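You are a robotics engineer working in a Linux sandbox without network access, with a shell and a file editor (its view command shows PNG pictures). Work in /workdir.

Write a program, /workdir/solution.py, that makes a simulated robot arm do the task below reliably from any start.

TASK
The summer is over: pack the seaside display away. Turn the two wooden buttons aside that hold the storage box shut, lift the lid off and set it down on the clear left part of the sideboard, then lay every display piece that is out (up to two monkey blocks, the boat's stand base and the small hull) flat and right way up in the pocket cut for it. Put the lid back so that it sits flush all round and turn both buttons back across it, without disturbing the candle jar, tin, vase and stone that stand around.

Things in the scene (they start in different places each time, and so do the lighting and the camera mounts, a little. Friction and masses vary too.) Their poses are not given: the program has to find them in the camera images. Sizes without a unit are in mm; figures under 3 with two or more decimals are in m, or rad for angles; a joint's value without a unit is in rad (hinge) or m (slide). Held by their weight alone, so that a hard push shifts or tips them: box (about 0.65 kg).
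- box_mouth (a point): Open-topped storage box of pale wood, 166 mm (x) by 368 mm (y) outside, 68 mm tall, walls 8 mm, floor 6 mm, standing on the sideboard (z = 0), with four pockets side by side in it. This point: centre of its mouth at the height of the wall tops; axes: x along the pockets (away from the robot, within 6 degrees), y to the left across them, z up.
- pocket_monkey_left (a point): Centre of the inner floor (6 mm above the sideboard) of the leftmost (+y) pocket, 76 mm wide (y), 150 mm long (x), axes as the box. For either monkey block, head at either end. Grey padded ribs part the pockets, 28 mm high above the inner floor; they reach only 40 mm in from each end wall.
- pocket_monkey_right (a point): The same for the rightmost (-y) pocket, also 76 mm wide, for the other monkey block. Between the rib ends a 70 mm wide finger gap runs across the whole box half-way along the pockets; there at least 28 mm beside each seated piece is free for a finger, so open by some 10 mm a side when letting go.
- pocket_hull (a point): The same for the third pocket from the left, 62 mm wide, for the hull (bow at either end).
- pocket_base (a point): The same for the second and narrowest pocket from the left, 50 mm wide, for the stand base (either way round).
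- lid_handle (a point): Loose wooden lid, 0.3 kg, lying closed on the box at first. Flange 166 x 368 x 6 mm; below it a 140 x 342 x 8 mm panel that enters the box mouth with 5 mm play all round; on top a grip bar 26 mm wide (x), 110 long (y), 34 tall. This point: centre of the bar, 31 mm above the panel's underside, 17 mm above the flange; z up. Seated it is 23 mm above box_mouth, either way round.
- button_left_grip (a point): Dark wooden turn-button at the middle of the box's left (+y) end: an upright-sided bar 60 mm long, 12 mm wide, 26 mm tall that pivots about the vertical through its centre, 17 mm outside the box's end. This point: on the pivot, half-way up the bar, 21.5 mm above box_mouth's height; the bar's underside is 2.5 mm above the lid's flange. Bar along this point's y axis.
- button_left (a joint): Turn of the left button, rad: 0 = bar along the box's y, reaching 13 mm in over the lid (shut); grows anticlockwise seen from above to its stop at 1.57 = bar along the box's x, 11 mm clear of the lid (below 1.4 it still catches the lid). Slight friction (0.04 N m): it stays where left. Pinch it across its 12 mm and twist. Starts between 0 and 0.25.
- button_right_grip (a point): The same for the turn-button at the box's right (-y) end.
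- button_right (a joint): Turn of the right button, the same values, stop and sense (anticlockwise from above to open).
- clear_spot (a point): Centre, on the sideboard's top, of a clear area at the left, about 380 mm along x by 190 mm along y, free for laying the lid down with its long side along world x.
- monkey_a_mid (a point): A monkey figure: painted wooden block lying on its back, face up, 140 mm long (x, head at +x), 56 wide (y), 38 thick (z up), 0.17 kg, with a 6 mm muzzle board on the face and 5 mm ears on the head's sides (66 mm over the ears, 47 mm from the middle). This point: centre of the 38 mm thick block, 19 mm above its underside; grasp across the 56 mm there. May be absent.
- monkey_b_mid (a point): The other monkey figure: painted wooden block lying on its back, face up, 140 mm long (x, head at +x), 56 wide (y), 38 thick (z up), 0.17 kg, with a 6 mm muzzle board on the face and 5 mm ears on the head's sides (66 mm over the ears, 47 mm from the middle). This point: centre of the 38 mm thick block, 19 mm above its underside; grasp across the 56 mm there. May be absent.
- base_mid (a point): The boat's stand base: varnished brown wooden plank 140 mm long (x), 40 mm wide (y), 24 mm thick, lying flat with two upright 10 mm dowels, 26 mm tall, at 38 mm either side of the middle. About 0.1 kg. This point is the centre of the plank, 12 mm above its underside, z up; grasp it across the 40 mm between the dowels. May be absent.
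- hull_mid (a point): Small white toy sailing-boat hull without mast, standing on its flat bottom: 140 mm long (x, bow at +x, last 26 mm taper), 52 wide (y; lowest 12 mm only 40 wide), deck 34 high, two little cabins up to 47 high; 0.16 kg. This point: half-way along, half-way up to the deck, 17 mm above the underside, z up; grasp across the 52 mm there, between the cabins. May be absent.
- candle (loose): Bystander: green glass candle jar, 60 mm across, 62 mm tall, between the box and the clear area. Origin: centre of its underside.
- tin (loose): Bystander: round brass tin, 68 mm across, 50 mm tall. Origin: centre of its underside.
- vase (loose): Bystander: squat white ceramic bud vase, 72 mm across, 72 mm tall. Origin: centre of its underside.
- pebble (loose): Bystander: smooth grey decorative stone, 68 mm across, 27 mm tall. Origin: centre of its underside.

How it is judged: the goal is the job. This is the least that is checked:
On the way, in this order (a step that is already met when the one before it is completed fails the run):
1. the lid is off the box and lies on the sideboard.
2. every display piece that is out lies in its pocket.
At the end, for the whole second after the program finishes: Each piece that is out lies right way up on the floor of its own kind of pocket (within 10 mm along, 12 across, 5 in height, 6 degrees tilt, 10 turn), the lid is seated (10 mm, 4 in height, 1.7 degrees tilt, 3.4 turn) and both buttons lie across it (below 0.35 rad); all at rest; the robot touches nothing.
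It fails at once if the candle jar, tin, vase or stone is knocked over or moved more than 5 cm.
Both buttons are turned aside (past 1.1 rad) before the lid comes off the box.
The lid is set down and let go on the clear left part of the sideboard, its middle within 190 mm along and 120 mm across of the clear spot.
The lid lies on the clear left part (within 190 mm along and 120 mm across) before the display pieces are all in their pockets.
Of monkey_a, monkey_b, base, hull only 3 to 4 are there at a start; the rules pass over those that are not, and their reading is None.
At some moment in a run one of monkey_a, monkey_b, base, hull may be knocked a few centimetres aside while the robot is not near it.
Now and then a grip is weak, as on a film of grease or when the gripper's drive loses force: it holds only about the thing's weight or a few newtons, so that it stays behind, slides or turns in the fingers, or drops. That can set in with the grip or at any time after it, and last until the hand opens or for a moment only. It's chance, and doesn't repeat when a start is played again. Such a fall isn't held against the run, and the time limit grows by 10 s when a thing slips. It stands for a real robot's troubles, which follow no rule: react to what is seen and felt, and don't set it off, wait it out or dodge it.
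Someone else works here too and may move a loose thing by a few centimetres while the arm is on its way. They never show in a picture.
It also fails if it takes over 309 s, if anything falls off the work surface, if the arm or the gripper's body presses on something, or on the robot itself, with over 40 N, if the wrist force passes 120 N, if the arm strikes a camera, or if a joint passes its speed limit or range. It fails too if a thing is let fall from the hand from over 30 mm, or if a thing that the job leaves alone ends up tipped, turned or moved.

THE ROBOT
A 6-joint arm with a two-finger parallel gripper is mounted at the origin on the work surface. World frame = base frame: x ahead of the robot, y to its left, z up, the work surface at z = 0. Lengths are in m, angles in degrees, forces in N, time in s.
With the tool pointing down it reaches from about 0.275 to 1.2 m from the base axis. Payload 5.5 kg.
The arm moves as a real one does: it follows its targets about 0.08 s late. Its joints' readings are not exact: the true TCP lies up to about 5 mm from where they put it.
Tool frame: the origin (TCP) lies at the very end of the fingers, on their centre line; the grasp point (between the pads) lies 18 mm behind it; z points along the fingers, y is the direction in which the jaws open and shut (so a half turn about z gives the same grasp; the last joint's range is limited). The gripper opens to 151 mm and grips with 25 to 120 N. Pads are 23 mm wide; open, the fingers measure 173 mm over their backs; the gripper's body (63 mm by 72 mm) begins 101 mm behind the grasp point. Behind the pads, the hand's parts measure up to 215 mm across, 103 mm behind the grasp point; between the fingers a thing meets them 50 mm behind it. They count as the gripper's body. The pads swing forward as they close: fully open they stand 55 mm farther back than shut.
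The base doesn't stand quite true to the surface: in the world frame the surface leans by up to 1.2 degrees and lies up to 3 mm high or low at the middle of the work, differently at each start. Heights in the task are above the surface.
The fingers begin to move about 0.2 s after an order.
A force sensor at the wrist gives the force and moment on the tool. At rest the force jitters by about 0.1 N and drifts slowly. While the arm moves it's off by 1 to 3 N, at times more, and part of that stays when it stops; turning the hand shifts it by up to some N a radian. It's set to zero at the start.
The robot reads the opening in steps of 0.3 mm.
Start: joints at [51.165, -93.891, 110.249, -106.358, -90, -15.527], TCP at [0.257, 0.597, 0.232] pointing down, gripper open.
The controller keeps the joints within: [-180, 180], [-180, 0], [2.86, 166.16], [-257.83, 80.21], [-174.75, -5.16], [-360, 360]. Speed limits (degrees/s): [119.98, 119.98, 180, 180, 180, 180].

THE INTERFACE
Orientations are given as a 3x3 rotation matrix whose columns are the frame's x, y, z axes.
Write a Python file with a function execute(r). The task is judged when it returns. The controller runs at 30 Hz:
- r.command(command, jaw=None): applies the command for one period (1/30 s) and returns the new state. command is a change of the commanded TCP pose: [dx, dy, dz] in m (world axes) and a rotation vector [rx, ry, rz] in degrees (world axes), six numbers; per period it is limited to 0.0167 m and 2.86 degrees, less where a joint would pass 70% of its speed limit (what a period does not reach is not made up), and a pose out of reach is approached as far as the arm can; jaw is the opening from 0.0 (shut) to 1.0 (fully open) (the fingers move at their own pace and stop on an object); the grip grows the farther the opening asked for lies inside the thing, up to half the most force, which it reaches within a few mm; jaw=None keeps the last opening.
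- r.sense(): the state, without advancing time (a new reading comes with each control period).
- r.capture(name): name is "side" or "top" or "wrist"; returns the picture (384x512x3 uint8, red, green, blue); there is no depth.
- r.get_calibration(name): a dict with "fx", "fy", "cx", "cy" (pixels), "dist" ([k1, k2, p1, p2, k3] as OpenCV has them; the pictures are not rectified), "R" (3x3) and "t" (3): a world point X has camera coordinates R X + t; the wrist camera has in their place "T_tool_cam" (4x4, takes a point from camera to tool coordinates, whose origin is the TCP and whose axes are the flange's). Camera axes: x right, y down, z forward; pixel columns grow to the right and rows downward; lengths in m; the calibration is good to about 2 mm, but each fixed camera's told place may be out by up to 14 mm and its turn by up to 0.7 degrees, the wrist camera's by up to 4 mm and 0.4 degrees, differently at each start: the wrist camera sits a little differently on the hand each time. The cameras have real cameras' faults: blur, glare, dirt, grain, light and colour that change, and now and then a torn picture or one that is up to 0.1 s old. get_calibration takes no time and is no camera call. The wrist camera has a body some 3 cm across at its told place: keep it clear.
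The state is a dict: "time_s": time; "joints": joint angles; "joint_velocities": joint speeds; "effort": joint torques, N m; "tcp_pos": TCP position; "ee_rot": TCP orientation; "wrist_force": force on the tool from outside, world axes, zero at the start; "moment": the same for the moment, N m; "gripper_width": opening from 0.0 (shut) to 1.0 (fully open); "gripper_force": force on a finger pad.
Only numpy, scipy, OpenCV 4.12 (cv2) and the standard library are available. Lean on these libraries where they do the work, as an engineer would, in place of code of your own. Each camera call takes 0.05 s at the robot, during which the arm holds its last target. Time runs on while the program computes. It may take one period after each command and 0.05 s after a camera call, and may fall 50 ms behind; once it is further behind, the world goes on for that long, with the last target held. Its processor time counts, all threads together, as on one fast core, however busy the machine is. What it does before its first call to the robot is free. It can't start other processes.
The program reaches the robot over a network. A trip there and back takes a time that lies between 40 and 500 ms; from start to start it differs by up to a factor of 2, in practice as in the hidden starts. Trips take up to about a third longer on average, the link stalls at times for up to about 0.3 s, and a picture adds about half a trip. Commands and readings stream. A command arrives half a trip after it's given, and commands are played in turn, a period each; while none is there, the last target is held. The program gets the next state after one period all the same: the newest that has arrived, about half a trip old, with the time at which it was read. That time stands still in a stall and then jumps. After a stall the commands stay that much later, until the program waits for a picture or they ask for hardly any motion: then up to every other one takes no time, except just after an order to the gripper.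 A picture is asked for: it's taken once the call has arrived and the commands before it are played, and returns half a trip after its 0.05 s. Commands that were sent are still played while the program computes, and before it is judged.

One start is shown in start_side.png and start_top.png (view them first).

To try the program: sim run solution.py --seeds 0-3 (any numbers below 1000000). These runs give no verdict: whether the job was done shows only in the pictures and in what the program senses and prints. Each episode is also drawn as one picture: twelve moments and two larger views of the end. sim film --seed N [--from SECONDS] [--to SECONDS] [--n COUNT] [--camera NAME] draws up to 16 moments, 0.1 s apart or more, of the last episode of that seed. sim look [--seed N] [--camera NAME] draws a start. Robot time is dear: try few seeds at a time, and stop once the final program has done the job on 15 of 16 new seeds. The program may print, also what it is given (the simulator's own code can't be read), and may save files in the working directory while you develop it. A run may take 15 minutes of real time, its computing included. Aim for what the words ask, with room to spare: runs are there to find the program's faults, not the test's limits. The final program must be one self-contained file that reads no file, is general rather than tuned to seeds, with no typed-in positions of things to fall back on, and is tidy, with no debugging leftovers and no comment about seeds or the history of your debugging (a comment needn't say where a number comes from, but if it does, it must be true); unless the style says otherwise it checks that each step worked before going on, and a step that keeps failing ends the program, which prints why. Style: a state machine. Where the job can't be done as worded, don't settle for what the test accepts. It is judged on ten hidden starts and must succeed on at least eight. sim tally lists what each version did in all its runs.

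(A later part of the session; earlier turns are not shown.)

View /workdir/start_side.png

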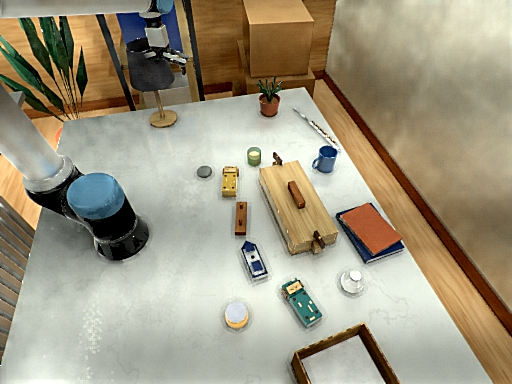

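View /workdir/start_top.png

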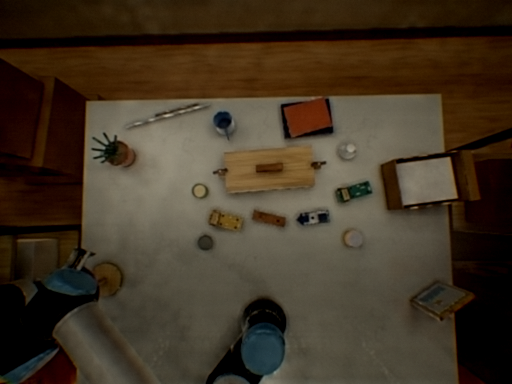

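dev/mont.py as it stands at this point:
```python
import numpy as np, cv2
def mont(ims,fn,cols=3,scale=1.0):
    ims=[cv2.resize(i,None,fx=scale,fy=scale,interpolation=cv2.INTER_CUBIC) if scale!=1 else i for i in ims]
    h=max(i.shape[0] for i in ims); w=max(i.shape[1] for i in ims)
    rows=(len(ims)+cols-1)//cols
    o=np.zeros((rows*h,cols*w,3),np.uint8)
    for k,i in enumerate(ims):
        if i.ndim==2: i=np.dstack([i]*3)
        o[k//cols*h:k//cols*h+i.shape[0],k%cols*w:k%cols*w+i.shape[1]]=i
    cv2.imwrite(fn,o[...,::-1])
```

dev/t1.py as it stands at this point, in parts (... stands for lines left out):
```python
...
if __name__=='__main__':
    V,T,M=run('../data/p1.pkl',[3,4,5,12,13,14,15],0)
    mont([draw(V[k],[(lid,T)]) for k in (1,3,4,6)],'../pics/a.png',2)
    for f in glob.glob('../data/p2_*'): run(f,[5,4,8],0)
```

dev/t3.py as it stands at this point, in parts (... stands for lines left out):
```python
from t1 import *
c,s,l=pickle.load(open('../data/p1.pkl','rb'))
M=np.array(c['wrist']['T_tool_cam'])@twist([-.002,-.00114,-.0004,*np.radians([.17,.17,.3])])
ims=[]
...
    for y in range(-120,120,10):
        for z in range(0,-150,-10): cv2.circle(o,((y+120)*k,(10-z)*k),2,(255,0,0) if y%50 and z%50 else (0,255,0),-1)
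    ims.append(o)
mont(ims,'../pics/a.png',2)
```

```bash
cd /workdir; cat > solution.py <<'E'
"""Pack the seaside display into its box.

Things are found by fitting edge models of their shapes to camera pictures.  The wrist
camera's mount and the lean of the sideboard are first calibrated on the closed box; from
then on every pose is a 4x4 matrix in a table frame whose z = 0 is the sideboard's top.
The job is a state machine (class Job) in which each step is checked by sight or by feel.
Lengths are in m and angles in rad, except that shapes are drawn in mm.
"""
from collections import Counter, namedtuple
from itertools import product

import cv2
import numpy as np
from numpy.linalg import inv, norm
from scipy.optimize import least_squares
from scipy.spatial.transform import Rotation

MM = 1e-3
DEG = np.pi / 180
PERIOD = 1 / 30

FULL_OPENING = 151 * MM
FINGER_LINK = 80 * MM
TRAVEL_HEIGHT = 135 * MM        # of the TCP, empty-handed
CARRY_HEIGHT = 112 * MM         # of a carried thing's underside: clears the buttons
RIM_HEIGHT = 68 * MM
FLOOR_HEIGHT = 6 * MM
SEAT_HEIGHT = 60 * MM           # of the seated lid's underside
PIVOT_Y = 201 * MM
BUTTON_OPEN, BUTTON_SHUT = 1.53, 0.04
GOOD_FIT = 0.45                 # share of a shape's visible edges that a picture must show
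MAX_SETBACKS = 5                # per state and thing


# ------------------------------------------------------------------ poses

DOWN = np.diag([1.0, -1.0, -1.0, 1.0])


def twist(v):
    """Pose from a translation and a rotation vector."""
    T = np.eye(4)
    T[:3, :3] = cv2.Rodrigues(np.array(v[3:], float))[0]
    T[:3, 3] = v[:3]
    return T


def pose(x=0.0, y=0.0, z=0.0, yaw=0.0):
    return twist([x, y, z, 0, 0, yaw])


def apply(T, points):
    return points @ T[:3, :3].T + T[:3, 3]


def rotvec(R):
    return Rotation.from_matrix(R[:3, :3]).as_rotvec()


def heading(T):
    return np.arctan2(T[1, 0], T[0, 0])


def tilt(T):
    return np.arccos(np.clip(T[2, 2], -1, 1))


def wrap(angle, period=2 * np.pi, around=0.0):
    return (angle - around + period / 2) % period - period / 2 + around


def raised(T, dz):
    return pose(z=dz) @ T


def at_height(T, z):
    return raised(T, z - T[2, 3])


def upright(T, z):
    return pose(T[0, 3], T[1, 3], z, heading(T))


def distance(A, B):
    return norm(A[:3, 3] - B[:3, 3])


def retraction(opening):
    """How far the fingertips stand behind the TCP at this opening."""
    return FINGER_LINK - np.sqrt(FINGER_LINK ** 2 - (opening / 2) ** 2)


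# ------------------------------------------------------------------ shapes

DARK, BRIGHT = 1, -1            # an outline's inside, compared with its outside


class Shape:
    """Edge points to look for in pictures, and blocks that hide or obstruct."""

    def __init__(self, level, paint=(), hues=None):
        self.level = level * MM                 # height of the main outline
        self.paint = np.array([(x, y, z) for x, y, z in paint]).reshape(-1, 3) * MM
        self.hues = hues                        # range of the hue at the paint points, degrees
        self.points, self.tangents, self.sides = (np.zeros((0, 3)) for _ in range(3))
        self.weights, self.shades = np.zeros(0), np.zeros(0)
        self.solids = np.zeros((0, 2, 3))

    def outline(self, corners, z, weight=1.0, shade=0, brink=False, step=4.0):
        """Anticlockwise polygon; `brink` says that a side face drops away from it."""
        corners = np.array([(x, y, z) for x, y in corners], float)
        for a, b in zip(corners, np.roll(corners, -1, axis=0)):
            n = max(1, round(norm(b - a) / step))
            tangent = (b - a) / norm(b - a)
            side = np.cross(tangent, [0, 0, 1]) * brink
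            along = (np.arange(n) + 0.5) / n
            self.points = np.vstack([self.points, (a + np.outer(along, b - a)) * MM])
            self.tangents = np.vstack([self.tangents, [tangent] * n])
            self.sides = np.vstack([self.sides, [side] * n])
            self.weights = np.r_[self.weights, weight * np.ones(n)]
            self.shades = np.r_[self.shades, shade * np.ones(n)]

    def rectangle(self, x0, x1, y0, y1, z, **style):
        self.outline([(x0, y0), (x1, y0), (x1, y1), (x0, y1)], z, **style)

    def disc(self, x, y, radius, z, **style):
        turn = np.arange(8) * np.pi / 4
        radius /= np.cos(np.pi / 8)
        self.outline(zip(x + radius * np.cos(turn), y + radius * np.sin(turn)), z, **style)

    def solid(self, x0, x1, y0, y1, z0, z1):
        corners = np.sort([[x0, y0, z0], [x1, y1, z1]], axis=0) * MM
        self.solids = np.concatenate([self.solids, [corners]])

    def block(self, x0, x1, y0, y1, z0, z1, foot=0.5, step=4.0):
        self.solid(x0, x1, y0, y1, z0, z1)
        self.rectangle(x0, x1, y0, y1, z1, brink=True, step=step)
        self.rectangle(x0, x1, y0, y1, z0, weight=foot, step=step)

    def hides(self, T, eye, points):
        """Which points this shape, at pose T, hides from the eye."""
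        back = inv(T)
        eye = apply(back, eye)
        rays = (apply(back, points) - eye)[:, None] + 1e-12
        a = (self.solids[:, 0] + 0.2 * MM - eye) / rays
        b = (self.solids[:, 1] - 0.2 * MM - eye) / rays
        enter, leave = np.minimum(a, b).max(2), np.maximum(a, b).min(2)
        return ((enter < leave) & (enter < 1) & (leave > 0)).any(1)

    def clearance(self, T, points):
        """Least distance between the points and this shape at pose T."""
        local = apply(inv(T), points)[:, None]
        outside = np.maximum(self.solids[:, 0] - local, local - self.solids[:, 1])
        return norm(np.maximum(outside, 0), axis=2).min()


def monkey_shape(hues):
    shape = Shape(38, product((-40, -30, -20, -10, 0, 18), (-12, 0, 4, 20), [38]), hues)
    shape.block(-70, 70, -28, 28, 0, 38, foot=0.25, step=5)
    shape.solid(34, 60, -33, 33, 8, 30)
    shape.solid(30.5, 55.7, -23.7, 23.7, 38, 44)
    shape.rectangle(30.5, 55.7, -23.7, 23.7, 44, brink=True)
    for side in (-1, 1):
        shape.disc(12.3, side * 18.5, 5, 38, weight=1.5, shade=DARK)
        shape.disc(-53.1, side * 17.3, 5, 38, weight=1.5, shade=DARK)
    for patch in ((-17.5, -2.7, 9.3, 15.2), (-47.2, -24.5, -10.3, -6),
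                  (-25.2, -15.5, -23.8, -17.2), (-66.7, -60, -4.5, 12.7)):
        shape.rectangle(*patch, 38, weight=0.7, shade=BRIGHT)
    return shape


def hull_shape():
    shape = Shape(34, product((-50, -40, -30, 25, 33), (-8, 0, 8), [47]), (195, 285))
    shape.outline([(-70, -26), (44, -26), (70, 0), (44, 26), (-70, 26)], 34.5)
    shape.rectangle(-65, 41, -21.5, 21.5, 34.5, weight=0.5, shade=BRIGHT)
    shape.disc(0, 0, 5.8, 34.5, weight=2, shade=DARK)
    shape.solid(-70, 44, -26, 26, 0, 34)
    shape.solid(44, 60, -10, 10, 0, 34)
    for x0, x1 in ((-57.5, -22), (17.3, 41)):
        shape.rectangle(x0, x1, -14.7, 14.7, 47, shade=DARK)
        shape.solid(x0, x1, -14.7, 14.7, 34, 47)
    return shape


def base_shape():
    shape = Shape(24, product((-60, -20, -10, 0, 10, 20, 60), (-10, 0, 10), [24]), (-25, 36))
    shape.block(-70, 70, -20, 20, 0, 24, foot=0.7, step=3)
    shape.weights[np.abs(shape.tangents[:, 1]) > 0.5] *= 2.5    # the short ends count as much
    for x in (-38, 38):
        shape.disc(x, 0, 5, 50, weight=0.4)
        shape.solid(x - 4, x + 4, -4, 4, 24, 50)
    return shape


def lid_shape():
    """The lid with x along its grip bar."""
    shape = Shape(14, product((-150, -100, 100, 150), (-50, 0, 50), [14]), (5, 65))
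    shape.block(-184, 184, -83, 83, 8, 14, foot=0.2, step=6)
    shape.block(-55, 55, -13, 13, 14, 48, foot=0.4, step=3)
    shape.solid(-171, 171, -70, 70, 0, 8)
    return shape


def box_shape():
    shape = Shape(68)
    shape.rectangle(-83, 83, -184, 184, 68, brink=True, step=6)
    shape.outline([(-75, -176), (-75, 176), (75, 176), (75, -176)], 68, brink=True, step=6)
    shape.rectangle(-75, 75, -176, 176, 6, weight=0.3, step=8)
    shape.solid(-83, 83, -184, 184, 0, 6)
    for side in (-1, 1):
        shape.solid(side * 75, side * 83, -184, 184, 0, 68)
        shape.solid(-83, 83, side * 176, side * 184, 0, 68)
        shape.solid(-17, 17, side * 184, side * 212, 0, 68)
        shape.disc(0, side * 201, 4.3, 103, weight=1.5, shade=BRIGHT)
        for y0, y1 in ((154.5, 176), (64.5, 78.5), (-3, 14.5), (-78.5, -65), (-176, -154.5)):
            shape.solid(side * 35, side * 75, y0, y1, 6, 34)
    return shape


def button_shape():
    """A turn-button with x along its bar, its origin on the table below the pivot."""
    shape = Shape(102.5)
    shape.block(-30, 30, -6, 6, 76.5, 102.5, foot=0.5, step=2.5)
    shape.disc(0, 0, 4.3, 103, weight=3, shade=BRIGHT)
    return shape


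def hand_outline(opening):
    """Convex point sets in the tool frame that cover the hand as the wrist camera sees it."""
    y, z = opening / 2 / MM, -retraction(opening) / MM
    parts = [list(product([12], (-45, 45), (-127, -175)))]
    for side in (-1, 1):
        parts.append(list(product((-12, 12), (side * y, side * (y + 11)), (z - 2, z - 40))))
        linkage = [(y + 3, z - 36), (y + 36, z - 38), (y + 44, z - 52), (0.8 * y + 42, -150),
                   (45, -175), (5, -175), (5, -120)]
        parts.append([(12, side * a, b) for a, b in linkage])
    return [np.array(part) * MM for part in parts]


def finger_points(opening):
    """Points on the lower fingers, in the tool frame."""
    y, z = opening / 2 / MM, -retraction(opening) / MM
    profile = [(0, 0), (5, 0), (11, 0), (11, 10), (11, 20), (11, 30), (13, 40), (21, 50), (31, 60),
               (31, 70), (31, 80)]
    return np.array([(x, side * (y + out), z - back) for x, side, (out, back)
                     in product((-12, -6, 0, 6, 12), (-1, 1), profile)]) * MM


# ------------------------------------------------------------------ vision

Match = namedtuple("Match", "index pixels normals strength weights")
Fit = namedtuple("Fit", "pose score seen")

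# Spreads of a pose about its first guess, along and about the thing's own axes.
LYING = np.array([20 * MM, 20 * MM, 4 * MM, 0.3 * DEG, 0.3 * DEG, 10 * DEG])
FIXED_HEIGHT = np.array([20 * MM, 20 * MM, 0.5 * MM, 0.1 * DEG, 0.1 * DEG, 10 * DEG])
ASKEW = np.array([20 * MM, 20 * MM, 20 * MM, 10 * DEG, 10 * DEG, 10 * DEG])
HELD = np.array([10 * MM, 1 * MM, 6 * MM, 0.5 * DEG, 5 * DEG, 1 * DEG])


class View:
    """An undistorted, exposure-normalised picture and the pose of its camera."""

    def __init__(self, picture, calibration, camera):
        c = calibration
        self.camera = camera
        self.focal, self.centre = np.array([c["fx"], c["fy"]]), np.array([c["cx"], c["cy"]])
        K = np.array([[c["fx"], 0, c["cx"]], [0, c["fy"], c["cy"]], [0, 0, 1]])
        rgb = cv2.undistort(picture.astype(np.float32), K, np.array(c["dist"], float))
        coarse = picture[::4, ::4].astype(np.float32)
        rgb -= 0.8 * np.percentile(coarse.max(2), 1)
        sample = rgb[8:220:4, 8:-8:4].reshape(-1, 3)
        rank = np.argsort(sample.min(1))
        white = sample[rank[int(0.8 * len(rank)):int(0.95 * len(rank))]].mean(0) + 0.5
        self.rgb = (np.clip(rgb / white, 0, 1.6) + 0.02) ** 0.6
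        r, g, b = cv2.split(cv2.GaussianBlur(self.rgb, (0, 0), 0.7))
        self.features = cv2.merge([(r + g + b) / 3, r - g, (r + g) / 2 - b])
        grain = np.median(norm(np.diff(self.features[:220:4], axis=1), axis=2))
        self.faint = max(0.03, 3 * float(grain))    # edges below this contrast count little
        self.free = np.zeros(picture.shape[:2], np.uint8)
        self.free[4:-4, 4:-4] = 1

    def mask(self, points):
        hull = cv2.convexHull(np.round(self.project(points)).astype(np.int32))
        cv2.fillConvexPoly(self.free, hull, 0)
        cv2.polylines(self.free, [hull], True, 0, 7)

    def project(self, points):
        local = (points - self.camera[:3, 3]) @ self.camera[:3, :3]
        return local[..., :2] / np.maximum(local[..., 2:], 0.01) * self.focal + self.centre

    @staticmethod
    def sample(image, pixels):
        return cv2.remap(image, pixels.astype(np.float32), None, cv2.INTER_LINEAR)

    def shows(self, points, others):
        """Which points are in the picture and hidden by neither the hand nor the others."""
        shown = self.sample(self.free, self.project(points)[None])[0] > 0
        for shape, T in others:
            shown &= ~shape.hides(T, self.camera[:3, 3], points)
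        return shown

    def from_above(self, centre, reach, z, cell):
        """Features and validity on a level grid (rows along y), with its x and y values."""
        xs, ys = (c + np.arange(-round(r / cell), round(r / cell) + 1) * cell
                  for c, r in zip(centre, reach))
        grid = np.dstack([*np.meshgrid(xs, ys), np.full((len(ys), len(xs)), z)])
        pixels = self.project(grid)
        valid = cv2.erode(self.sample(self.free, pixels), np.ones((3, 3)))
        return self.sample(self.features, pixels), valid, xs, ys

    def match(self, shape, T, spread, others=()):
        """The picture's edge within about `spread` pixels of each visible edge point."""
        points = apply(T, shape.points)
        index = np.flatnonzero(self.shows(points, [(shape, T), *others]))
        if not len(index):
            return Match(index, np.zeros((0, 2)), np.zeros((0, 2)), np.zeros(0), np.zeros(0))
        points = points[index]
        pixels = self.project(points)
        along = self.project(points + shape.tangents[index] @ T[:3, :3].T * MM) - pixels
        along /= norm(along, axis=1, keepdims=True) + 1e-9
        normals = along[:, ::-1] * [-1, 1]
        steps = np.arange(-np.ceil(2.5 * spread + 2), np.ceil(2.5 * spread + 2) + 0.1, 0.5)
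        across = pixels[:, None] + steps[:, None] * normals[:, None]
        profile = sum(self.sample(self.features, across + k * along[:, None]) for k in (-1, 0, 1))
        slope = (profile[:, 2:] - profile[:, :-2]) / 3
        contrast = norm(slope, axis=2) * (slope[..., 0] * shape.shades[index, None] >= 0)
        a, b, c = contrast[:, :-2], contrast[:, 1:-1], contrast[:, 2:]
        peak = (b > a) & (b >= c)
        offset = steps[2:-2] + peak * 0.25 * (a - c) / np.minimum(a - 2 * b + c, -1e-9)
        strength = peak * b ** 2 / (b ** 2 + self.faint ** 2) * np.exp(-0.5 * (offset / spread) ** 2)
        best = np.arange(len(index)), strength.argmax(1)
        # A brink whose side face is in view has the same material on both sides: it is faint.
        crease = ((shape.sides[index] @ T[:3, :3].T) * (self.camera[:3, 3] - points)).sum(1) > 0.01
        return Match(index, pixels + normals * offset[best][:, None], normals, strength[best],
                     shape.weights[index] * np.where(crease, 0.35, 1.0))

    def residuals(self, shape, T, match):
        error = self.project(apply(T, shape.points[match.index])) - match.pixels
        return 0.5 * (error * match.normals).sum(1) * np.sqrt(match.strength * match.weights)

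    def has_colour(self, shape, T, others=()):
        if shape.hues is None:
            return True
        points = apply(T, shape.paint)
        points = points[self.shows(points, others)]
        if len(points) < 3:
            return False
        rgb = np.median(self.sample(self.rgb, self.project(points)[None])[0], axis=0)
        hue, saturation, _ = cv2.cvtColor(rgb[None, None], cv2.COLOR_RGB2HSV)[0, 0]
        low, high = shape.hues
        return saturation > 0.06 and (hue - low) % 360 <= high - low


def rate(views, shape, T, others=()):
    """How well the pictures bear a pose out."""
    matches = [view.match(shape, T, 1.0, others) for view in views]
    weight = sum(m.weights.sum() for m in matches)
    score = sum(m.strength @ m.weights for m in matches) / (weight + 10)
    return Fit(T, score, weight / shape.weights.sum())


def fit(views, shape, guess, spread, others=(), capture=4.0):
    """Pull a pose onto the edges that lie within about `capture` pixels of its guess."""
    x = np.zeros(6)
    for width in np.r_[np.geomspace(capture, 1.0, 6), 1.0]:
        matches = [view.match(shape, guess @ twist(x * spread), width, others) for view in views]

        def residuals(x):
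            T = guess @ twist(x * spread)
            return np.concatenate([x, *(v.residuals(shape, T, m) for v, m in zip(views, matches))])

        x = least_squares(residuals, x, method="lm", xtol=1e-3, ftol=1e-3).x
    return rate(views, shape, guess @ twist(x * spread), others)


def search(view, shape, centre, reach, yaws, count):
    """The upright poses near `centre` (x, y, z) whose outlines agree best with the picture."""
    level = np.array([centre[0], centre[1], centre[2] + shape.level])
    cell = max(1.5 * MM, 1.2 * norm(level - view.camera[:3, 3]) / view.focal[0])
    near = np.abs(shape.points[:, 2] - shape.level) < 7 * MM
    half = int(norm(shape.points[:, :2], axis=1).max() / cell) + 2
    features, valid, xs, ys = view.from_above(centre[:2], np.add(reach, half * cell), level[2], cell)
    gx, gy = (cv2.Sobel(features, cv2.CV_32F, *order, scale=0.125) for order in ((1, 0), (0, 1)))
    xx, yy, xy = (gx * gx).sum(2), (gy * gy).sum(2), (gx * gy).sum(2)
    field = np.dstack([xx - yy, 2 * xy]) * (valid / (xx + yy + view.faint ** 2))[..., None]
    field = cv2.GaussianBlur(field.astype(np.float32), (0, 0), 1.0)
    scores = []
    for yaw in yaws:
        turn = pose(yaw=yaw)
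        cells = np.round(apply(turn, shape.points[near])[:, :2] / cell).astype(int) + half
        tx, ty, _ = apply(turn, shape.tangents[near]).T
        template = np.zeros((2 * half + 1, 2 * half + 1, 2), np.float32)
        np.add.at(template, (cells[:, 1], cells[:, 0]),
                  np.c_[ty * ty - tx * tx, -2 * tx * ty] * shape.weights[near, None])
        scores.append(cv2.matchTemplate(field, template, cv2.TM_CCORR))
    best, which = np.max(scores, axis=0), np.argmax(scores, axis=0)
    poses = []
    for _ in range(count):
        _, value, _, (i, j) = cv2.minMaxLoc(best)
        if value > 0:
            poses.append(pose(xs[i + half], ys[j + half], centre[2], yaws[which[j, i]]))
        cv2.circle(best, (i, j), max(2, half // 4), 0, -1)
    return poses


def best_fit(views, shape, guesses, spread, others=(), least_seen=0.2):
    """The best convincing fit that any of the guesses leads to, or None."""
    fits = [fit(views, shape, guess, spread, others, 3.0) for guess in guesses
            if any(view.has_colour(shape, guess, others) for view in views)]
    fits = [f for f in fits if f.score > GOOD_FIT and f.seen > least_seen]
    return max(fits, key=lambda f: f.score, default=None)


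def both_ways(poses):
    return [T @ pose(yaw=turn) for T in poses for turn in (0, np.pi)]


def adjust(views, hands, mount, shape, guess):
    """Fit a thing's pose, the camera's mount and the hand's skew to several wrist views."""
    spread = np.r_[[20 * MM] * 3, 1 * DEG, 1 * DEG, 5 * DEG, 3 * MM, 3 * MM, 2 * MM,
                   [0.3 * DEG] * 3, 0.2 * DEG, 0.2 * DEG]

    def unpack(x):
        x = x * spread
        true_mount, skew = mount @ twist(x[6:12]), twist([0, 0, 0, x[12], x[13], 0])[:3, :3]
        for view, hand in zip(views, hands):
            hand = hand.copy()
            hand[:3, :3] = skew @ hand[:3, :3]
            view.camera = hand @ true_mount
        return guess @ twist(x[:6]), true_mount, skew

    unpack(np.zeros(len(spread)))
    matches = [view.match(shape, fit([view], shape, guess, LYING, capture=8.0).pose, 1.0)
               for view in views]
    x = np.zeros(len(spread))
    for width in (2.0, 1.5, 1.0, 1.0):
        def residuals(x):
            T = unpack(x)[0]
            return np.concatenate([x, *(v.residuals(shape, T, m) for v, m in zip(views, matches))])

        x = least_squares(residuals, x, loss="soft_l1", xtol=1e-4, ftol=1e-4).x
        T = unpack(x)[0]
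        matches = [view.match(shape, T, width) for view in views]
    return unpack(x)


def clutter(view, centre, reach, cell):
    """Map of where the table shows colour or sharp edges, or is out of sight."""
    features, valid, xs, ys = view.from_above(centre, reach, 0.0, cell)
    smooth = cv2.GaussianBlur(features, (0, 0), 1.5)
    colour = smooth[..., 1:] - np.median(smooth[valid > 0][:, 1:], axis=0)
    slope = norm([cv2.Sobel(smooth[..., 0], cv2.CV_32F, *order, scale=0.125)
                  for order in ((1, 0), (0, 1))], axis=0)
    return (norm(colour, axis=2) > 0.09) | (slope > 0.03) | (valid == 0), xs, ys


# ------------------------------------------------------------------ the arm

class Arm:
    """Motion and sensing in the table frame."""

    def __init__(self, robot):
        self.robot = robot
        self.state = robot.sense()
        self.table = np.eye(4)      # the table frame in the base frame
        self.skew = np.eye(3)       # turns the hand's orientation as read into the true one
        self.mount = np.array(robot.get_calibration("wrist")["T_tool_cam"], float)
        self.order = self.reading()
        self.jaw = FULL_OPENING

    def reading(self):
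        T = np.eye(4)
        T[:3, :3], T[:3, 3] = self.state["ee_rot"], self.state["tcp_pos"]
        return T

    def to_table(self, T):
        T = T.copy()
        T[:3, :3] = self.skew @ T[:3, :3]
        return inv(self.table) @ T

    @property
    def pose(self):
        return self.to_table(self.reading())

    @property
    def target(self):
        return self.to_table(self.order)

    @property
    def force(self):
        return np.array(self.state["wrist_force"])

    @property
    def opening(self):
        return self.state["gripper_width"] * FULL_OPENING

    def step(self, target=None):
        """One control period, towards `target` or holding still."""
        order = self.order
        if target is not None:
            order = self.table @ target
            order[:3, :3] = self.skew.T @ order[:3, :3]
        change = np.r_[order[:3, 3] - self.order[:3, 3], rotvec(order @ inv(self.order)) / DEG]
        self.state = self.robot.command(change, self.jaw / FULL_OPENING)
        self.order = order

    def move(self, goal, speed=0.35, acceleration=0.9, watch=None):
        """Straight move.  Stops and returns False as soon as `watch` returns False."""
        start = self.target
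        # Headings are counted in one fixed range, so the last joint never winds up.
        spin = wrap(heading(goal), around=-0.3 * np.pi) - wrap(heading(start), around=-0.3 * np.pi)
        lean = rotvec(inv(start) @ pose(yaw=-spin) @ goal)
        shift = goal[:3, 3] - start[:3, 3]
        angle = abs(spin) + norm(lean)
        cruise = max(norm(shift) / speed, angle / (72 * DEG), 0.01)
        ramp = max(norm(shift) / acceleration, angle / (200 * DEG)) / cruise
        if ramp > cruise:
            cruise = ramp = np.sqrt(ramp * cruise)
        rates = np.convolve(np.ones(int(cruise / PERIOD) + 1), np.hanning(int(ramp / PERIOD) + 4))
        for u in (np.cumsum(rates) / rates.sum())[1:-1]:
            T = pose(yaw=u * spin) @ start @ twist([0, 0, 0, *(u * lean)])
            T[:3, 3] = start[:3, 3] + u * shift
            self.step(T)
            if watch and not watch():
                return False
        return True

    def settle(self):
        """Hold until the readings show the arm at rest where it was sent."""
        calm = 0
        for _ in range(45):
            before = self.state["time_s"]
            self.step()
            still = np.abs(self.state["joint_velocities"]).max() < 0.7
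            arrived = (distance(self.reading(), self.order) < 2.5 * MM
                       and norm(rotvec(self.reading() @ inv(self.order))) < 0.5 * DEG)
            calm = calm + (self.state["time_s"] > before) if still and arrived else 0
            if calm >= 2:
                return
        self.order = self.reading()     # the controller cut some motion short

    def feel(self, goal, limit, speed=0.035, lead=5 * MM):
        """Advance to `goal` without turning; returns False if a force of `limit` stops it.

        The target never runs more than `lead` ahead of the newest reading, which bounds
        the force of a contact however late the readings come.
        """
        T, rest = self.target, self.force
        sag = self.pose[:3, 3] - T[:3, 3]
        for _ in range(int(3 * distance(T, goal) / speed / PERIOD) + 60):
            if norm(self.force - rest) > limit:
                T[:3, 3] = self.pose[:3, 3] - sag
                self.step(T)
                return False
            left = goal[:3, 3] - T[:3, 3]
            lag = norm(T[:3, 3] + sag - self.pose[:3, 3])
            if norm(left) < 1e-6 and lag < 0.7 * MM:
                return True
            T[:3, 3] += left * min(1.0, np.clip(lead - lag, 0, speed * PERIOD) / (norm(left) + 1e-12))
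            self.step(T)
        return False

    def set_jaw(self, opening):
        """Move the fingers and wait until they have arrived or have stopped on something."""
        self.jaw = opening
        start, calm = self.state["time_s"], 0
        while calm < 3 and self.state["time_s"] < start + 2.5:
            time, before = self.state["time_s"], self.opening
            self.step()
            done = (abs(self.opening - opening) < 1 * MM or self.state["time_s"] > start + 1.0
                    or (opening < self.opening and self.state["gripper_force"] > 20))
            steady = done and abs(self.opening - before) < 0.4 * MM
            calm = calm + (self.state["time_s"] > time) if steady else 0

    def look(self):
        self.settle()
        picture = self.robot.capture("wrist")
        self.state = self.robot.sense()
        view = View(picture, self.robot.get_calibration("wrist"), self.pose @ self.mount)
        for part in hand_outline(self.opening):
            view.mask(apply(self.pose, part))
        return view

    def look_fixed(self, name):
        calibration = self.robot.get_calibration(name)
        T = np.eye(4)
        T[:3, :3], T[:3, 3] = calibration["R"], calibration["t"]
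        return View(self.robot.capture(name), calibration, inv(T @ self.table))


# ------------------------------------------------------------------ the job

class Thing:
    """Something to be gripped across its y axis."""

    def __init__(self, name, shape, width, tip, pocket=None):
        self.name, self.shape = name, shape
        self.width = width * MM
        self.tip = tip * MM             # height of the fingertips above its origin when gripped
        self.top = shape.solids[:, 1, 2].max()
        self.pocket = pocket and pose(0, pocket * MM, FLOOR_HEIGHT)     # in the box's frame
        self.pose = None                # where it was last seen
        self.home = None                # where it last lay flat, for putting it back

    def hand(self, shift=0.0, lift=0.0):
        """The hand's pose in this thing's frame when it is gripped."""
        return pose(shift, 0, self.tip + lift - retraction(self.width)) @ DOWN


class Setback(Exception):
    """A step did not work; `then` is the state that deals with it, by default the same one."""

    def __init__(self, why, then=None):
        super().__init__(why)
        self.then = then


class Job:
    """The state machine.  A state is a method that returns the next state, or None at the end."""

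    def __init__(self, robot):
        self.box = Thing("box", box_shape(), 0, 0)
        self.lid = Thing("lid", lid_shape(), 26, 21)
        self.buttons = [Thing(side + " button", button_shape(), 12, 84) for side in ("right", "left")]
        self.pieces = [Thing("teal monkey", monkey_shape((130, 215)), 56, 12, 116.5),
                       Thing("stand base", base_shape(), 40, 8, 39.5),
                       Thing("hull", hull_shape(), 52, 11, -34),
                       Thing("yellow monkey", monkey_shape((28, 75)), 56, 12, -116.5)]
        self.arm = Arm(robot)
        self.thing = self.box       # what is being worked on
        self.grip = None            # its pose in the tool frame while it is held
        self.turns = []             # buttons still to be turned
        self.packed = set()
        self.closing = False        # True once all the pieces are in
        self.clear_spot = None

    def run(self):
        state, setbacks = self.find_box, Counter()
        while state:
            try:
                state = state()
            except Setback as setback:
                step = f"{state.__name__} ({self.thing.name})"
                print(f"{self.arm.state['time_s']:.0f} s: {step}: {setback}")
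                setbacks[step, self.closing] += 1
                if setbacks[step, self.closing] >= MAX_SETBACKS:
                    print(f"Giving up: {step} keeps failing: {setback}")
                    return
                state = setback.then or state
        print(f"Packed {len(self.packed)} pieces and shut the box in {self.arm.state['time_s']:.0f} s.")

    # -------------------------------------------------------------- helpers

    def others(self, thing):
        """Shapes and poses of everything known except `thing`."""
        return [(other.shape, other.pose) for other in (self.box, self.lid, *self.buttons, *self.pieces)
                if other is not thing and other.pose is not None]

    def travel(self, goal, opening):
        """Take the empty hand to `goal`, over the top of everything unless it is very near."""
        arm = self.arm
        start = arm.target
        near = (norm(goal[:2, 3] - start[:2, 3]) < 12 * MM
                and norm(rotvec(goal @ inv(start))) < 15 * DEG)
        if not near and start[2, 3] < TRAVEL_HEIGHT - 10 * MM:
            arm.move(at_height(start, TRAVEL_HEIGHT))
        arm.jaw = opening
        if not near and goal[2, 3] < TRAVEL_HEIGHT - 10 * MM:
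            arm.move(at_height(goal, TRAVEL_HEIGHT))
        arm.move(goal)
        if abs(arm.opening - opening) > 1 * MM:
            arm.set_jaw(opening)

    def look_at(self, point, height, yaw=0.0):
        """A view from `height` with `point` in the part of the picture that the hand leaves free."""
        back = 75 * MM - 0.15 * (height + 0.16)
        self.travel(pose(point[0], point[1], height, yaw) @ pose(-back) @ DOWN, FULL_OPENING)
        return self.arm.look()

    def locate(self, thing, view, reach=70 * MM, turn=40 * DEG, spread=LYING):
        """Update a thing's pose from a view, allowing for its having been pushed aside."""
        others, last = self.others(thing), thing.pose
        guesses = [last] + search(view, thing.shape, last[:3, 3], (reach, reach),
                                  heading(last) + np.linspace(-turn, turn, 21), 2)
        found = best_fit([view], thing.shape, guesses, spread, others)
        if found:
            thing.pose = found.pose
        return found is not None

    def locate_box(self, view):
        before = self.box.pose
        if not self.locate(self.box, view, 50 * MM, 10 * DEG):
            return False
        for thing in (*self.buttons, *self.packed):
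            thing.pose = self.box.pose @ inv(before) @ thing.pose
        return True

    def locate_button(self, button, views):
        guesses = search(views[0], button.shape, button.pose[:3, 3], (35 * MM, 35 * MM),
                         np.arange(0, 180, 5) * DEG, 2)
        found = best_fit(views, button.shape, [button.pose, *guesses], FIXED_HEIGHT)
        if found:
            button.pose = found.pose
        return found is not None

    def button_angle(self, button):
        return wrap(heading(button.pose) - heading(self.box.pose) - np.pi / 2, np.pi, np.pi / 4)

    def destination(self, thing):
        if thing is not self.lid:
            return self.box.pose @ thing.pocket
        return self.box.pose @ pose(z=SEAT_HEIGHT, yaw=np.pi / 2) if self.closing else self.clear_spot

    def is_at(self, thing, goal):
        """Whether a thing lies at `goal`, either way round."""
        offset = inv(goal) @ thing.pose
        errors = [*np.abs(offset[:3, 3]) / MM, tilt(offset) / DEG, abs(wrap(heading(offset), np.pi)) / DEG]
        if thing is not self.lid:
            return np.less(errors, (8, 9, 7, 6, 7)).all()
        return np.less(errors, (7, 7, 3, 1, 2.5) if self.closing else (50, 40, 12, 3, 15)).all()

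    def plan_grasp(self, thing):
        """The hand's pose and opening that leave the fingers most room, near the thing's middle."""
        T = thing.pose
        if abs(wrap(heading(T) + 55 * DEG)) > np.pi / 2:
            T = T @ pose(yaw=np.pi)
        others = self.others(thing)

        def merit(option):
            shift, lift, gap = option
            points = apply(T @ thing.hand(shift * MM, lift * MM), finger_points(thing.width + 2 * gap * MM))
            room = min(points[:, 2].min(), *(shape.clearance(P, points) for shape, P in others))
            return min(room / MM, 4) - 0.03 * abs(shift) - 0.1 * lift + 0.15 * gap

        shift, lift, gap = max(product((0, -8, 8, -16, 16), (0, 6), (13, 9, 5)), key=merit)
        return T @ thing.hand(shift * MM, lift * MM), thing.width + 2 * gap * MM

    def holding(self):
        return self.arm.opening > self.thing.width - 8 * MM

    def carry(self, hand):
        rest = self.arm.force
        arrived = self.arm.move(hand, 0.25, 0.5,
                                lambda: self.holding() and norm(self.arm.force - rest) < 15)
        self.thing.pose = self.arm.pose @ self.grip
        if not self.holding():
            raise Setback("it fell out of the hand", self.find_lost)
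        if not arrived:
            self.arm.move(raised(self.arm.pose, 15 * MM))
            raise Setback("it bumped into something")

    def check_grip(self):
        """Measure how the thing sits in the hand; returns the view."""
        arm, thing = self.arm, self.thing
        for _ in range(2):
            view = arm.look()
            thing.pose = arm.pose @ self.grip
            if not self.holding():
                raise Setback("it slipped out of the hand", self.find_lost)
            found = best_fit([view], thing.shape, [thing.pose], HELD, least_seen=0.1)
            if not found or found.score < 0.6:
                guesses = [thing.pose @ twist([x * MM, 0, z * MM, 0, pitch * DEG, 0]) for x, z, pitch
                           in product((0, -12, 12), (0, -12), (0, -12, 12, -25, 25))]
                found = best_fit([view], thing.shape, guesses, HELD, least_seen=0.1)
            if found:
                break
        else:
            raise Setback("cannot make it out in the hand", self.put_back)
        thing.pose, self.grip = found.pose, inv(arm.pose) @ found.pose
        hand = inv(self.grip)
        sunk = hand[2, 3] - thing.hand()[2, 3]
        if abs(hand[0, 3]) > 20 * MM or sunk > 11 * MM or tilt(hand @ DOWN) > 6 * DEG:
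            raise Setback("it has shifted in the fingers", self.put_back)
        return view

    def hand_for(self, goal, height):
        """The hand's pose that holds the thing `height` above `goal`, whichever way round is nearer."""
        hands = [raised(T, height) @ inv(self.grip) for T in both_ways([goal])]
        return min(hands, key=lambda hand: abs(wrap(heading(hand) + 55 * DEG)))

    def let_go(self):
        arm = self.arm
        self.thing.pose = arm.pose @ self.grip
        arm.set_jaw(self.thing.width + 18 * MM)
        arm.move(arm.target @ pose(z=-70 * MM), 0.2)
        self.grip = None

    # -------------------------------------------------------------- states: the box

    def find_box(self):
        """Find the closed box with the fixed cameras and confirm it with the wrist camera."""
        shape, yaws, fits = self.lid.shape, np.pi / 2 + np.arange(-8, 9, 2) * DEG, []
        for name in ("top", "side"):
            view = self.arm.look_fixed(name)
            guesses = search(view, shape, (0.7, 0, SEAT_HEIGHT), (0.45, 0.6), yaws, 4)
            fits += [fit([view], shape, guess, FIXED_HEIGHT, capture=2.0) for guess in guesses
                     if view.has_colour(shape, guess)]
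        for candidate in sorted(fits, key=lambda f: -f.score)[:3]:
            self.lid.pose = candidate.pose
            if self.locate(self.lid, self.look_at(candidate.pose[:2, 3], 0.30), turn=10 * DEG):
                return self.calibrate
        raise Setback("the box is not to be seen")

    def calibrate(self):
        """View the lid from around to learn the camera's mount and the table's plane."""
        arm, lid = self.arm, self.lid
        views, hands = [], []
        for height, yaw in ((0.30, 0), (0.17, 0), (0.17, -np.pi), (0.26, -np.pi / 2)):
            for _ in range(2):
                view = self.look_at(lid.pose[:2, 3], height, yaw)
                if fit([view], lid.shape, lid.pose, LYING, capture=8.0).score > GOOD_FIT:
                    views.append(view)
                    hands.append(arm.reading())
                    break
            else:
                raise Setback("the lid is not where it was", self.find_box)
        T, mount, skew = adjust(views, hands, arm.mount, lid.shape, lid.pose)
        if min(rate([view], lid.shape, T).score for view in views) < GOOD_FIT:
            raise Setback("the views of the lid disagree", self.find_box)
        lid.pose = T
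        self.box.pose = T @ pose(z=-SEAT_HEIGHT, yaw=-np.pi / 2)
        table = self.box.pose @ inv(upright(self.box.pose, 0))
        for view in views:
            view.camera = inv(table) @ view.camera
        for button, side in zip(self.buttons, (-1, 1)):
            button.pose = inv(table) @ self.box.pose @ pose(0, side * PIVOT_Y, 0, np.pi / 2)
            self.locate_button(button, views[:3])
        right, left = (button.pose[:2, 3] for button in self.buttons)
        if abs(norm(left - right) - 2 * PIVOT_Y) > 4 * MM:
            self.box.pose = self.buttons[0].pose = self.buttons[1].pose = None
            raise Setback("the buttons are not to be seen", self.find_box)
        arm.mount, arm.skew, arm.table = mount, skew, table
        lid.pose = inv(table) @ T
        self.box.pose = pose(*(left + right) / 2, 0, np.arctan2(*(left - right)[::-1]) - np.pi / 2)
        self.turns = list(self.buttons)
        return self.turn_button

    def turn_button(self):
        """Turn the next button aside, or back across the lid once the box is packed."""
        if not self.turns:
            return self.check_shut if self.closing else self.find_clear_spot
        arm = self.arm
        button = self.thing = self.turns[0]
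        goal = BUTTON_SHUT if self.closing else BUTTON_OPEN

        def hand(angle):
            yaw = heading(self.box.pose) + angle - np.pi / 2
            return pose(*button.pose[:3, 3], yaw) @ button.hand()

        def inspect():
            self.travel(raised(hand(self.button_angle(button)), 45 * MM), 38 * MM)
            if not self.locate_button(button, [arm.look()]):
                raise Setback("cannot make it out")
            return self.button_angle(button)

        angle = inspect()
        if abs(angle - goal) > 0.08:
            arm.move(raised(hand(angle), 24 * MM))
            arm.settle()
            if not arm.feel(hand(angle), 7):
                arm.move(raised(arm.pose, 30 * MM))
                raise Setback("a finger landed on something")
            arm.set_jaw(button.width - 6 * MM)
            rest = arm.force
            arm.move(hand(goal), watch=lambda: norm(arm.force - rest) < 25)
            arm.settle()
            arm.set_jaw(30 * MM)
            button.pose = upright(arm.pose, button.pose[2, 3])
            if abs(inspect() - goal) > 0.08:
                raise Setback("it did not turn all the way")
        self.turns.pop(0)
        return self.turn_button

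    def find_clear_spot(self):
        """Choose the roomiest place for the lid that is near the box and on its left."""
        self.thing, cell = self.lid, 3 * MM
        centre = apply(pose(*self.box.pose[:3, 3]), np.array([-0.1, 0.43, 0]))[:2]
        view = self.look_at(centre, 0.40, -np.pi / 2)
        taken, xs, ys = clutter(view, centre, (0.36, 0.26), cell)
        taken = cv2.dilate(taken.astype(np.uint8), np.ones((round(0.166 / cell), round(0.368 / cell))),
                           borderValue=1)
        room = cv2.distanceTransform(1 - taken, cv2.DIST_L2, 5) * cell
        x, y = np.meshgrid(xs, ys)
        merit = np.minimum(room, 60 * MM) - 0.1 * np.hypot(x - self.box.pose[0, 3], y - self.box.pose[1, 3])
        best = np.unravel_index(np.where(room > 0, merit, -np.inf).argmax(), merit.shape)
        if room[best] < 10 * MM:
            raise Setback("no room for the lid")
        self.clear_spot = pose(x[best], y[best])
        return self.grasp

    def check_shut(self):
        """Last look at the lid and both buttons."""
        self.thing = self.lid
        view = self.look_at(self.box.pose[:2, 3], 0.22)
        if not (self.locate(self.lid, view, spread=ASKEW)
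                and all(self.locate_button(button, [view]) for button in self.buttons)):
            raise Setback("cannot make out the lid and the buttons")
        self.turns = [button for button in self.buttons if self.button_angle(button) > 0.25]
        if self.turns:
            raise Setback("a button is not across the lid", self.turn_button)
        if not self.is_at(self.lid, self.destination(self.lid)):
            raise Setback("the lid is not seated")
        return None

    # -------------------------------------------------------------- states: the pieces

    def survey(self):
        """Look over the table around the box for the pieces that have not been seen yet."""
        self.thing = self.box
        yaws = np.arange(0, 180, 5) * DEG
        for side in (0.12, -0.24):
            missing = [piece for piece in self.pieces if piece.pose is None]
            if not missing:
                break
            centre = apply(self.box.pose, np.array([-0.14, side, 0]))
            view = self.look_at(centre, 0.30)
            for piece in missing:
                guesses = search(view, piece.shape, centre, (0.17, 0.36), yaws, 8)
                guesses = [T for T in guesses if all(shape.clearance(P, apply(T, piece.shape.paint)) > 0
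                                                     and distance(P, T) > 30 * MM
                                                     for shape, P in self.others(piece))]
                found = best_fit([view], piece.shape, both_ways(guesses), LYING, self.others(piece), 0.3)
                if found:
                    piece.pose = piece.home = found.pose
        if sum(piece.pose is not None for piece in self.pieces) < 3:
            raise Setback("fewer than three pieces are to be seen")
        return self.next_piece

    def next_piece(self):
        out = [piece for piece in self.pieces if piece.pose is not None and piece not in self.packed]
        if not out:
            return self.check_packed
        self.thing = min(out, key=lambda piece: distance(piece.pose, self.arm.pose))
        return self.grasp

    def check_packed(self):
        """See that every piece still lies in its pocket, then go for the lid."""
        self.thing = self.box
        view = self.look_at(self.box.pose[:2, 3], 0.17)
        if not self.locate_box(view):
            raise Setback("cannot make out the box")
        for piece in [piece for piece in self.pieces if piece in self.packed]:
            if not (self.locate(piece, view, 15 * MM, 10 * DEG)
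                    and self.is_at(piece, self.destination(piece))):
                self.thing = piece
                self.packed.remove(piece)
                raise Setback("it is not in its pocket", self.find_lost)
        self.thing, self.closing = self.lid, True
        return self.grasp

    # -------------------------------------------------------------- states: moving a thing

    def grasp(self):
        """Aim at the thing until it is seen to lie still under the hand, then grip it."""
        arm, thing = self.arm, self.thing
        hand, opening = self.plan_grasp(thing)
        above = thing.top - thing.tip + 25 * MM
        for _ in range(4):
            self.travel(hand @ pose(z=-above), thing.width + 30 * MM)
            flat = tilt(thing.pose) < 3 * DEG
            if not self.locate(thing, arm.look(), spread=LYING if flat else ASKEW):
                raise Setback("it is not where it was", self.find_lost)
            aimed = hand
            hand, opening = self.plan_grasp(thing)
            if distance(hand, aimed) < 5 * MM and norm(rotvec(hand @ inv(aimed))) < 3 * DEG:
                break
        else:
            raise Setback("cannot get a steady sight of it")
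        if flat and (thing is self.lid or thing.pose[2, 3] < 8 * MM and not self.in_box(thing)):
            thing.home = thing.pose
        arm.jaw = opening
        arm.move(hand @ pose(z=-above + 18 * MM))
        arm.set_jaw(opening)
        if not arm.feel(hand, 7):
            arm.move(hand @ pose(z=-above))
            raise Setback("a finger landed on something")
        arm.set_jaw(thing.width - 15 * MM)
        if abs(arm.opening - thing.width) > 6 * MM or arm.state["gripper_force"] < 20:
            arm.set_jaw(opening)
            arm.move(hand @ pose(z=-above))
            raise Setback("the grip is not sound")
        self.grip = inv(hand) @ thing.pose
        return self.lift

    def in_box(self, thing):
        return np.less(np.abs((inv(self.box.pose) @ thing.pose)[:2, 3]), (0.083, 0.184)).all()

    def lift(self):
        """Lift a little and see that the thing has come along."""
        self.carry(raised(self.arm.target, 20 * MM))
        self.check_grip()
        return self.bring

    def bring(self):
        """Carry the thing over everything to above its destination."""
        goal = self.destination(self.thing)
        self.carry(raised(self.arm.target, max(0.0, CARRY_HEIGHT - self.thing.pose[2, 3])))
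        self.carry(self.hand_for(goal, CARRY_HEIGHT - goal[2, 3]))
        return self.set_down

    def set_down(self):
        """Line the thing up by sight, lower it by feel and let go once it stands."""
        arm, thing = self.arm, self.thing
        for _ in range(4):
            view = self.check_grip()
            if thing is not self.lid and not self.locate_box(view):
                raise Setback("cannot make out the box")
            goal = self.destination(thing)
            aimed, hand = arm.target, self.hand_for(goal, RIM_HEIGHT + 12 * MM - goal[2, 3])
            self.carry(at_height(hand, aimed[2, 3]))
            self.carry(hand)
            if distance(hand, aimed) < 2.5 * MM:
                break
        arm.settle()
        doubt = (5 if thing is not self.lid or self.closing else 12) * MM
        if not arm.feel(self.hand_for(goal, doubt), 6):
            self.carry(hand)
            raise Setback("it landed on something")
        arm.feel(self.hand_for(goal, -doubt), 4, 0.012, 2 * MM)
        self.let_go()
        return self.check_placed

    def check_placed(self):
        thing = self.thing
        if thing is self.lid:
            view = self.look_at(thing.pose[:2, 3], 0.24, heading(self.arm.target))
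        else:
            self.travel(at_height(self.arm.target, TRAVEL_HEIGHT), thing.width + 40 * MM)
            view = self.arm.look()
            self.locate_box(view)
        if not (self.locate(thing, view, 30 * MM, 10 * DEG, ASKEW if thing is self.lid else LYING)
                and self.is_at(thing, self.destination(thing))):
            raise Setback("it does not lie as it should", self.find_lost)
        return self.after_placing()

    def after_placing(self):
        if self.thing is not self.lid:
            self.packed.add(self.thing)
            return self.next_piece
        if not self.closing:
            return self.survey
        self.turns = self.buttons[::-1]
        return self.turn_button

    # -------------------------------------------------------------- states: recovery

    def put_back(self):
        """Set a badly held thing down where it last lay flat, to grip it afresh."""
        arm, thing = self.arm, self.thing
        if norm(thing.pose[:2, 3] - thing.home[:2, 3]) > 40 * MM:
            self.carry(raised(arm.target, max(0.0, CARRY_HEIGHT - thing.pose[2, 3])))
            self.carry(self.hand_for(thing.home, CARRY_HEIGHT - thing.home[2, 3]))
        arm.settle()
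        arm.feel(raised(arm.target, thing.home[2, 3] - thing.pose[2, 3] - 4 * MM), 8)
        self.let_go()
        return self.find_lost

    def find_lost(self):
        """Look for a thing that has fallen, has been moved or lies askew."""
        thing, self.grip = self.thing, None
        last = thing.pose[:3, 3]
        views = [self.look_at(last, 0.24, yaw) for yaw in (0, -np.pi / 2)]
        guesses = [T for z in (0, 30 * MM, 60 * MM)
                   for T in search(views[0], thing.shape, (*last[:2], z), (0.15, 0.15),
                                   np.arange(0, 180, 5) * DEG, 4)]
        found = best_fit(views, thing.shape, both_ways(guesses), ASKEW, self.others(thing))
        if not found:
            raise Setback("it is not to be seen")
        thing.pose = found.pose
        return self.after_placing() if self.is_at(thing, self.destination(thing)) else self.grasp


def execute(r):
    Job(r).run()
E
cat > dev/h.py <<'E'
# development harness: records pictures, states and fits around solution.py
import sys, pickle, time, numpy as np, types, os, traceback
S=types.ModuleType('S'); exec(compile(open('/workdir/solution.py').read(),'solution.py','exec'),S.__dict__)
np.set_printoptions(precision=1,suppress=True,linewidth=200)
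HOOK=None
class R:
    def __init__(s,r): s.r=r; s.shots=[]; s.log=[]; s.cal={n:r.get_calibration(n) for n in ('side','top','wrist')}
    def sense(s): return s.r.sense()
    def get_calibration(s,n): return s.r.get_calibration(n)
    def command(s,c,j=None):
        st=s.r.command(c,j); s.log.append((st,j)); return st
    def capture(s,n):
        im=s.r.capture(n); s.shots.append(dict(name=n,im=im,state=s.r.sense(),fits=[])); return im
def execute(r):
    r=R(r); job=S.Job(r); ev=[]
    names={id(t.shape):t.name for t in (job.box,job.lid,*job.buttons,*job.pieces)}
    def note(*a): ev.append('%6.1f [%d] '%(job.arm.state['time_s'],len(r.shots)-1)+' '.join(str(x) for x in a))
    bf=S.best_fit
    def best_fit(views,shape,guesses,*a,**k):
        f=bf(views,shape,guesses,*a,**k)
        r.shots[-1]['fits'].append((names[id(shape)],f and tuple(f)))
        note('    fit',names[id(shape)],len(guesses),f and '%.2f seen %.2f'%(f.score,f.seen),f and f.pose[:3,3]*1e3,f and 'yaw %.1f tilt %.1f'%(np.degrees(S.heading(f.pose)),np.degrees(S.tilt(f.pose))))
        return f
    S.best_fit=best_fit
    lk=job.arm.look
    def look():
        v=lk(); r.shots[-1].update(cam=v.camera.copy(),hand=job.arm.pose,opening=job.arm.opening,poses={t.name:t.pose for t in (job.box,job.lid,*job.buttons,*job.pieces)},grip=job.grip); return v
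    job.arm.look=look
    fl=job.arm.feel
    def feel(goal,*a,**k):
        ok=fl(goal,*a,**k); note('    feel',ok,(job.arm.pose[:3,3]-goal[:3,3])*1e3,job.arm.force); return ok
    job.arm.feel=feel
    ia=job.is_at
    def is_at(t,g):
        o=np.linalg.inv(g)@t.pose; ok=ia(t,g); note('    is_at',t.name,ok,o[:3,3]*1e3,'tilt %.1f yaw %.1f'%(np.degrees(S.tilt(o)),np.degrees(S.wrap(S.heading(o),np.pi)))); return ok
    job.is_at=is_at
    cg=job.check_grip
    def check_grip():
        try: return cg()
        finally:
            h=np.linalg.inv(job.grip); note('    grip',(h[:3,3]-job.thing.hand()[:3,3])*1e3,'tilt %.1f'%np.degrees(S.tilt(h@S.DOWN)),'w %.1f f %.0f'%(job.arm.opening*1e3,job.arm.state['gripper_force']))
    job.check_grip=check_grip
    for n,f in list(vars(S.Job).items()):
        if n in 'find_box calibrate turn_button find_clear_spot check_shut survey next_piece check_packed grasp lift bring set_down check_placed put_back find_lost roll_over choose_rest'.split():
            def mk(n):
                g=getattr(job,n)
                def w():
                    note(n,job.thing.name)
                    try: return g()
                    except S.Setback as e: note('!!!',e); raise
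                w.__name__=n; return w
            setattr(job,n,mk(n))
    if HOOK: HOOK(S,job,note)
    try: job.run()
    except Exception: traceback.print_exc(file=sys.stdout)
    tag='%d'%(abs(r.cal['top']['t'][0])*1e6)
    note('mount',(np.linalg.inv(r.cal['wrist']['T_tool_cam'])@job.arm.mount)[:3,3]*1e3,'table',S.rotvec(job.arm.table)/S.DEG,'spot',None if job.clear_spot is None else job.clear_spot[:2,3]*1e3,'cpu %.1f'%time.process_time())
    open('/workdir/data/r%s.txt'%tag,'w').write('\n'.join(ev)+'\n')
    pickle.dump(dict(cal=r.cal,shots=r.shots,log=r.log),open('/workdir/data/r%s.pkl'%tag,'wb'))
    print('TAG',tag)
E
cat > dev/run.sh <<'E'
#!/bin/bash
# usage: run.sh seeds [harness]
cd /workdir; sim run ${2:-dev/h.py} --seeds $1 > /tmp/out.$$ 2>&1; grep -v TAG /tmp/out.$$
awk '/^seed [0-9]+:/{s=$2; sub(":","",s)} /TAG/{print s,$2}' /tmp/out.$$ | while read s t; do mv data/r$t.txt data/s$s$3.txt; mv data/r$t.pkl data/s$s$3.pkl; done
E
chmod +x dev/run.sh
cat > dev/off.py <<'E'
import sys; sys.path.insert(0,'/workdir')
from solution import *; from mont import *; import pickle,glob,time
np.set_printoptions(precision=1,suppress=True,linewidth=200)
SH={'box':box_shape(),'lid':lid_shape(),'left button':button_shape(),'right button':button_shape(),'teal monkey':monkey_shape((130,215)),'yellow monkey':monkey_shape((28,75)),'hull':hull_shape(),'stand base':base_shape()}
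def wview(im,cal,hand,opening,cam=None):
    v=View(im,cal,hand@np.array(cal['T_tool_cam']) if cam is None else cam)
    for p in hand_outline(opening): v.mask(apply(hand,p))
    return v
def sview(d,k):
    s=d['shots'][k]
    if s['name']!='wrist': return fview(s['im'],d['cal'][s['name']])
    return wview(s['im'],d['cal']['wrist'],s['hand'],s['opening'],s['cam'])
def fview(im,c):
    T=np.eye(4); T[:3,:3]=c['R']; T[:3,3]=c['t']; return View(im,c,inv(T))
def pview(c,s):
    T=np.eye(4); T[:3,:3]=s[2]['ee_rot']; T[:3,3]=s[2]['tcp_pos']; return wview(s[1],c['wrist'],T,s[2]['gripper_width']*.151)
def draw(v,items,scale=1.5,label=''):
    im=(np.clip(v.rgb/1.15,0,1)**1.2*255).astype(np.uint8)
    cv2.drawContours(im,cv2.findContours(v.free,cv2.RETR_LIST,1)[0],-1,(255,0,255),1)
    im=cv2.resize(im,None,fx=scale,fy=scale,interpolation=cv2.INTER_CUBIC)
    for m,T in items:
        ma=v.match(m,T,1.); uv=v.project(apply(T,m.points[ma.index]))
        for p,ww in zip(uv,ma.strength): cv2.circle(im,tuple(np.round(((p+.5)*scale-.5)*8).astype(int)),7,(0,255,0) if ww>.4 else (255,0,0),-1,cv2.LINE_AA,3)
    cv2.putText(im,label,(5,20),0,.6,(255,255,0),2)
    return im
def load(s): return pickle.load(open('/workdir/data/s%s.pkl'%s,'rb'))
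if __name__=='__main__':
    d=load(sys.argv[1]); ks=eval('np.r_[%s]'%sys.argv[2]); sc=float(sys.argv[3]) if len(sys.argv)>3 else 1.25
    mont([draw(sview(d,k),[(SH[n],f[0]) for n,f in d['shots'][k]['fits'] if f],sc,'%d t=%.0f'%(k,d['shots'][k]['state']['time_s'])) for k in ks],'/workdir/pics/a.png',int(1930/512/sc))
E
cd dev; cat > t4.py <<'E'
from off import *
ims=[]
for f in sorted(glob.glob('../data/p2_*'))+['../data/p1.pkl']:
    c,s,l=pickle.load(open(f,'rb')); sh=SH['lid']; print(f)
    for k in (0,1):
        v=fview(s[k][1],c[s[k][0]]); t=time.process_time()
        g=search(v,sh,(.7,0,.06),(.45,.6),np.pi/2+np.arange(-8,9,2)*DEG,4)
        fs=[fit([v],sh,x,FIXED_HEIGHT,capture=2.) for x in g if v.has_colour(sh,x)]
        print(s[k][0],[(round(x.score,2),x.pose[:2,3]*1e3) for x in fs],time.process_time()-t)
    v=pview(c,s[4 if 'p2' in f else 9]); it=[]
    for n in ('teal monkey','stand base','hull','yellow monkey'):
        t=time.process_time(); g=search(v,SH[n],(.5,-.1,0),(.17,.36),np.arange(0,180,5)*DEG,8); t1=time.process_time()
        fs=[fit([v],SH[n],x,LYING,(),3.) for x in both_ways(g) if v.has_colour(SH[n],x)]
        fs.sort(key=lambda x:-x.score); print(n,[(round(float(x.score),2),round(float(x.seen),2),x.pose[:3,3]*1e3) for x in fs[:4]],'%.2f %.2f'%(t1-t,time.process_time()-t1))
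        if fs: it.append((SH[n],fs[0].pose))
    ims.append(draw(v,it,1.25))
ims.append(draw(pview(c,s[5]),[],1.25))
mont(ims,'../pics/a.png')
E
OMP_NUM_THREADS=1 python3 t4.py
```

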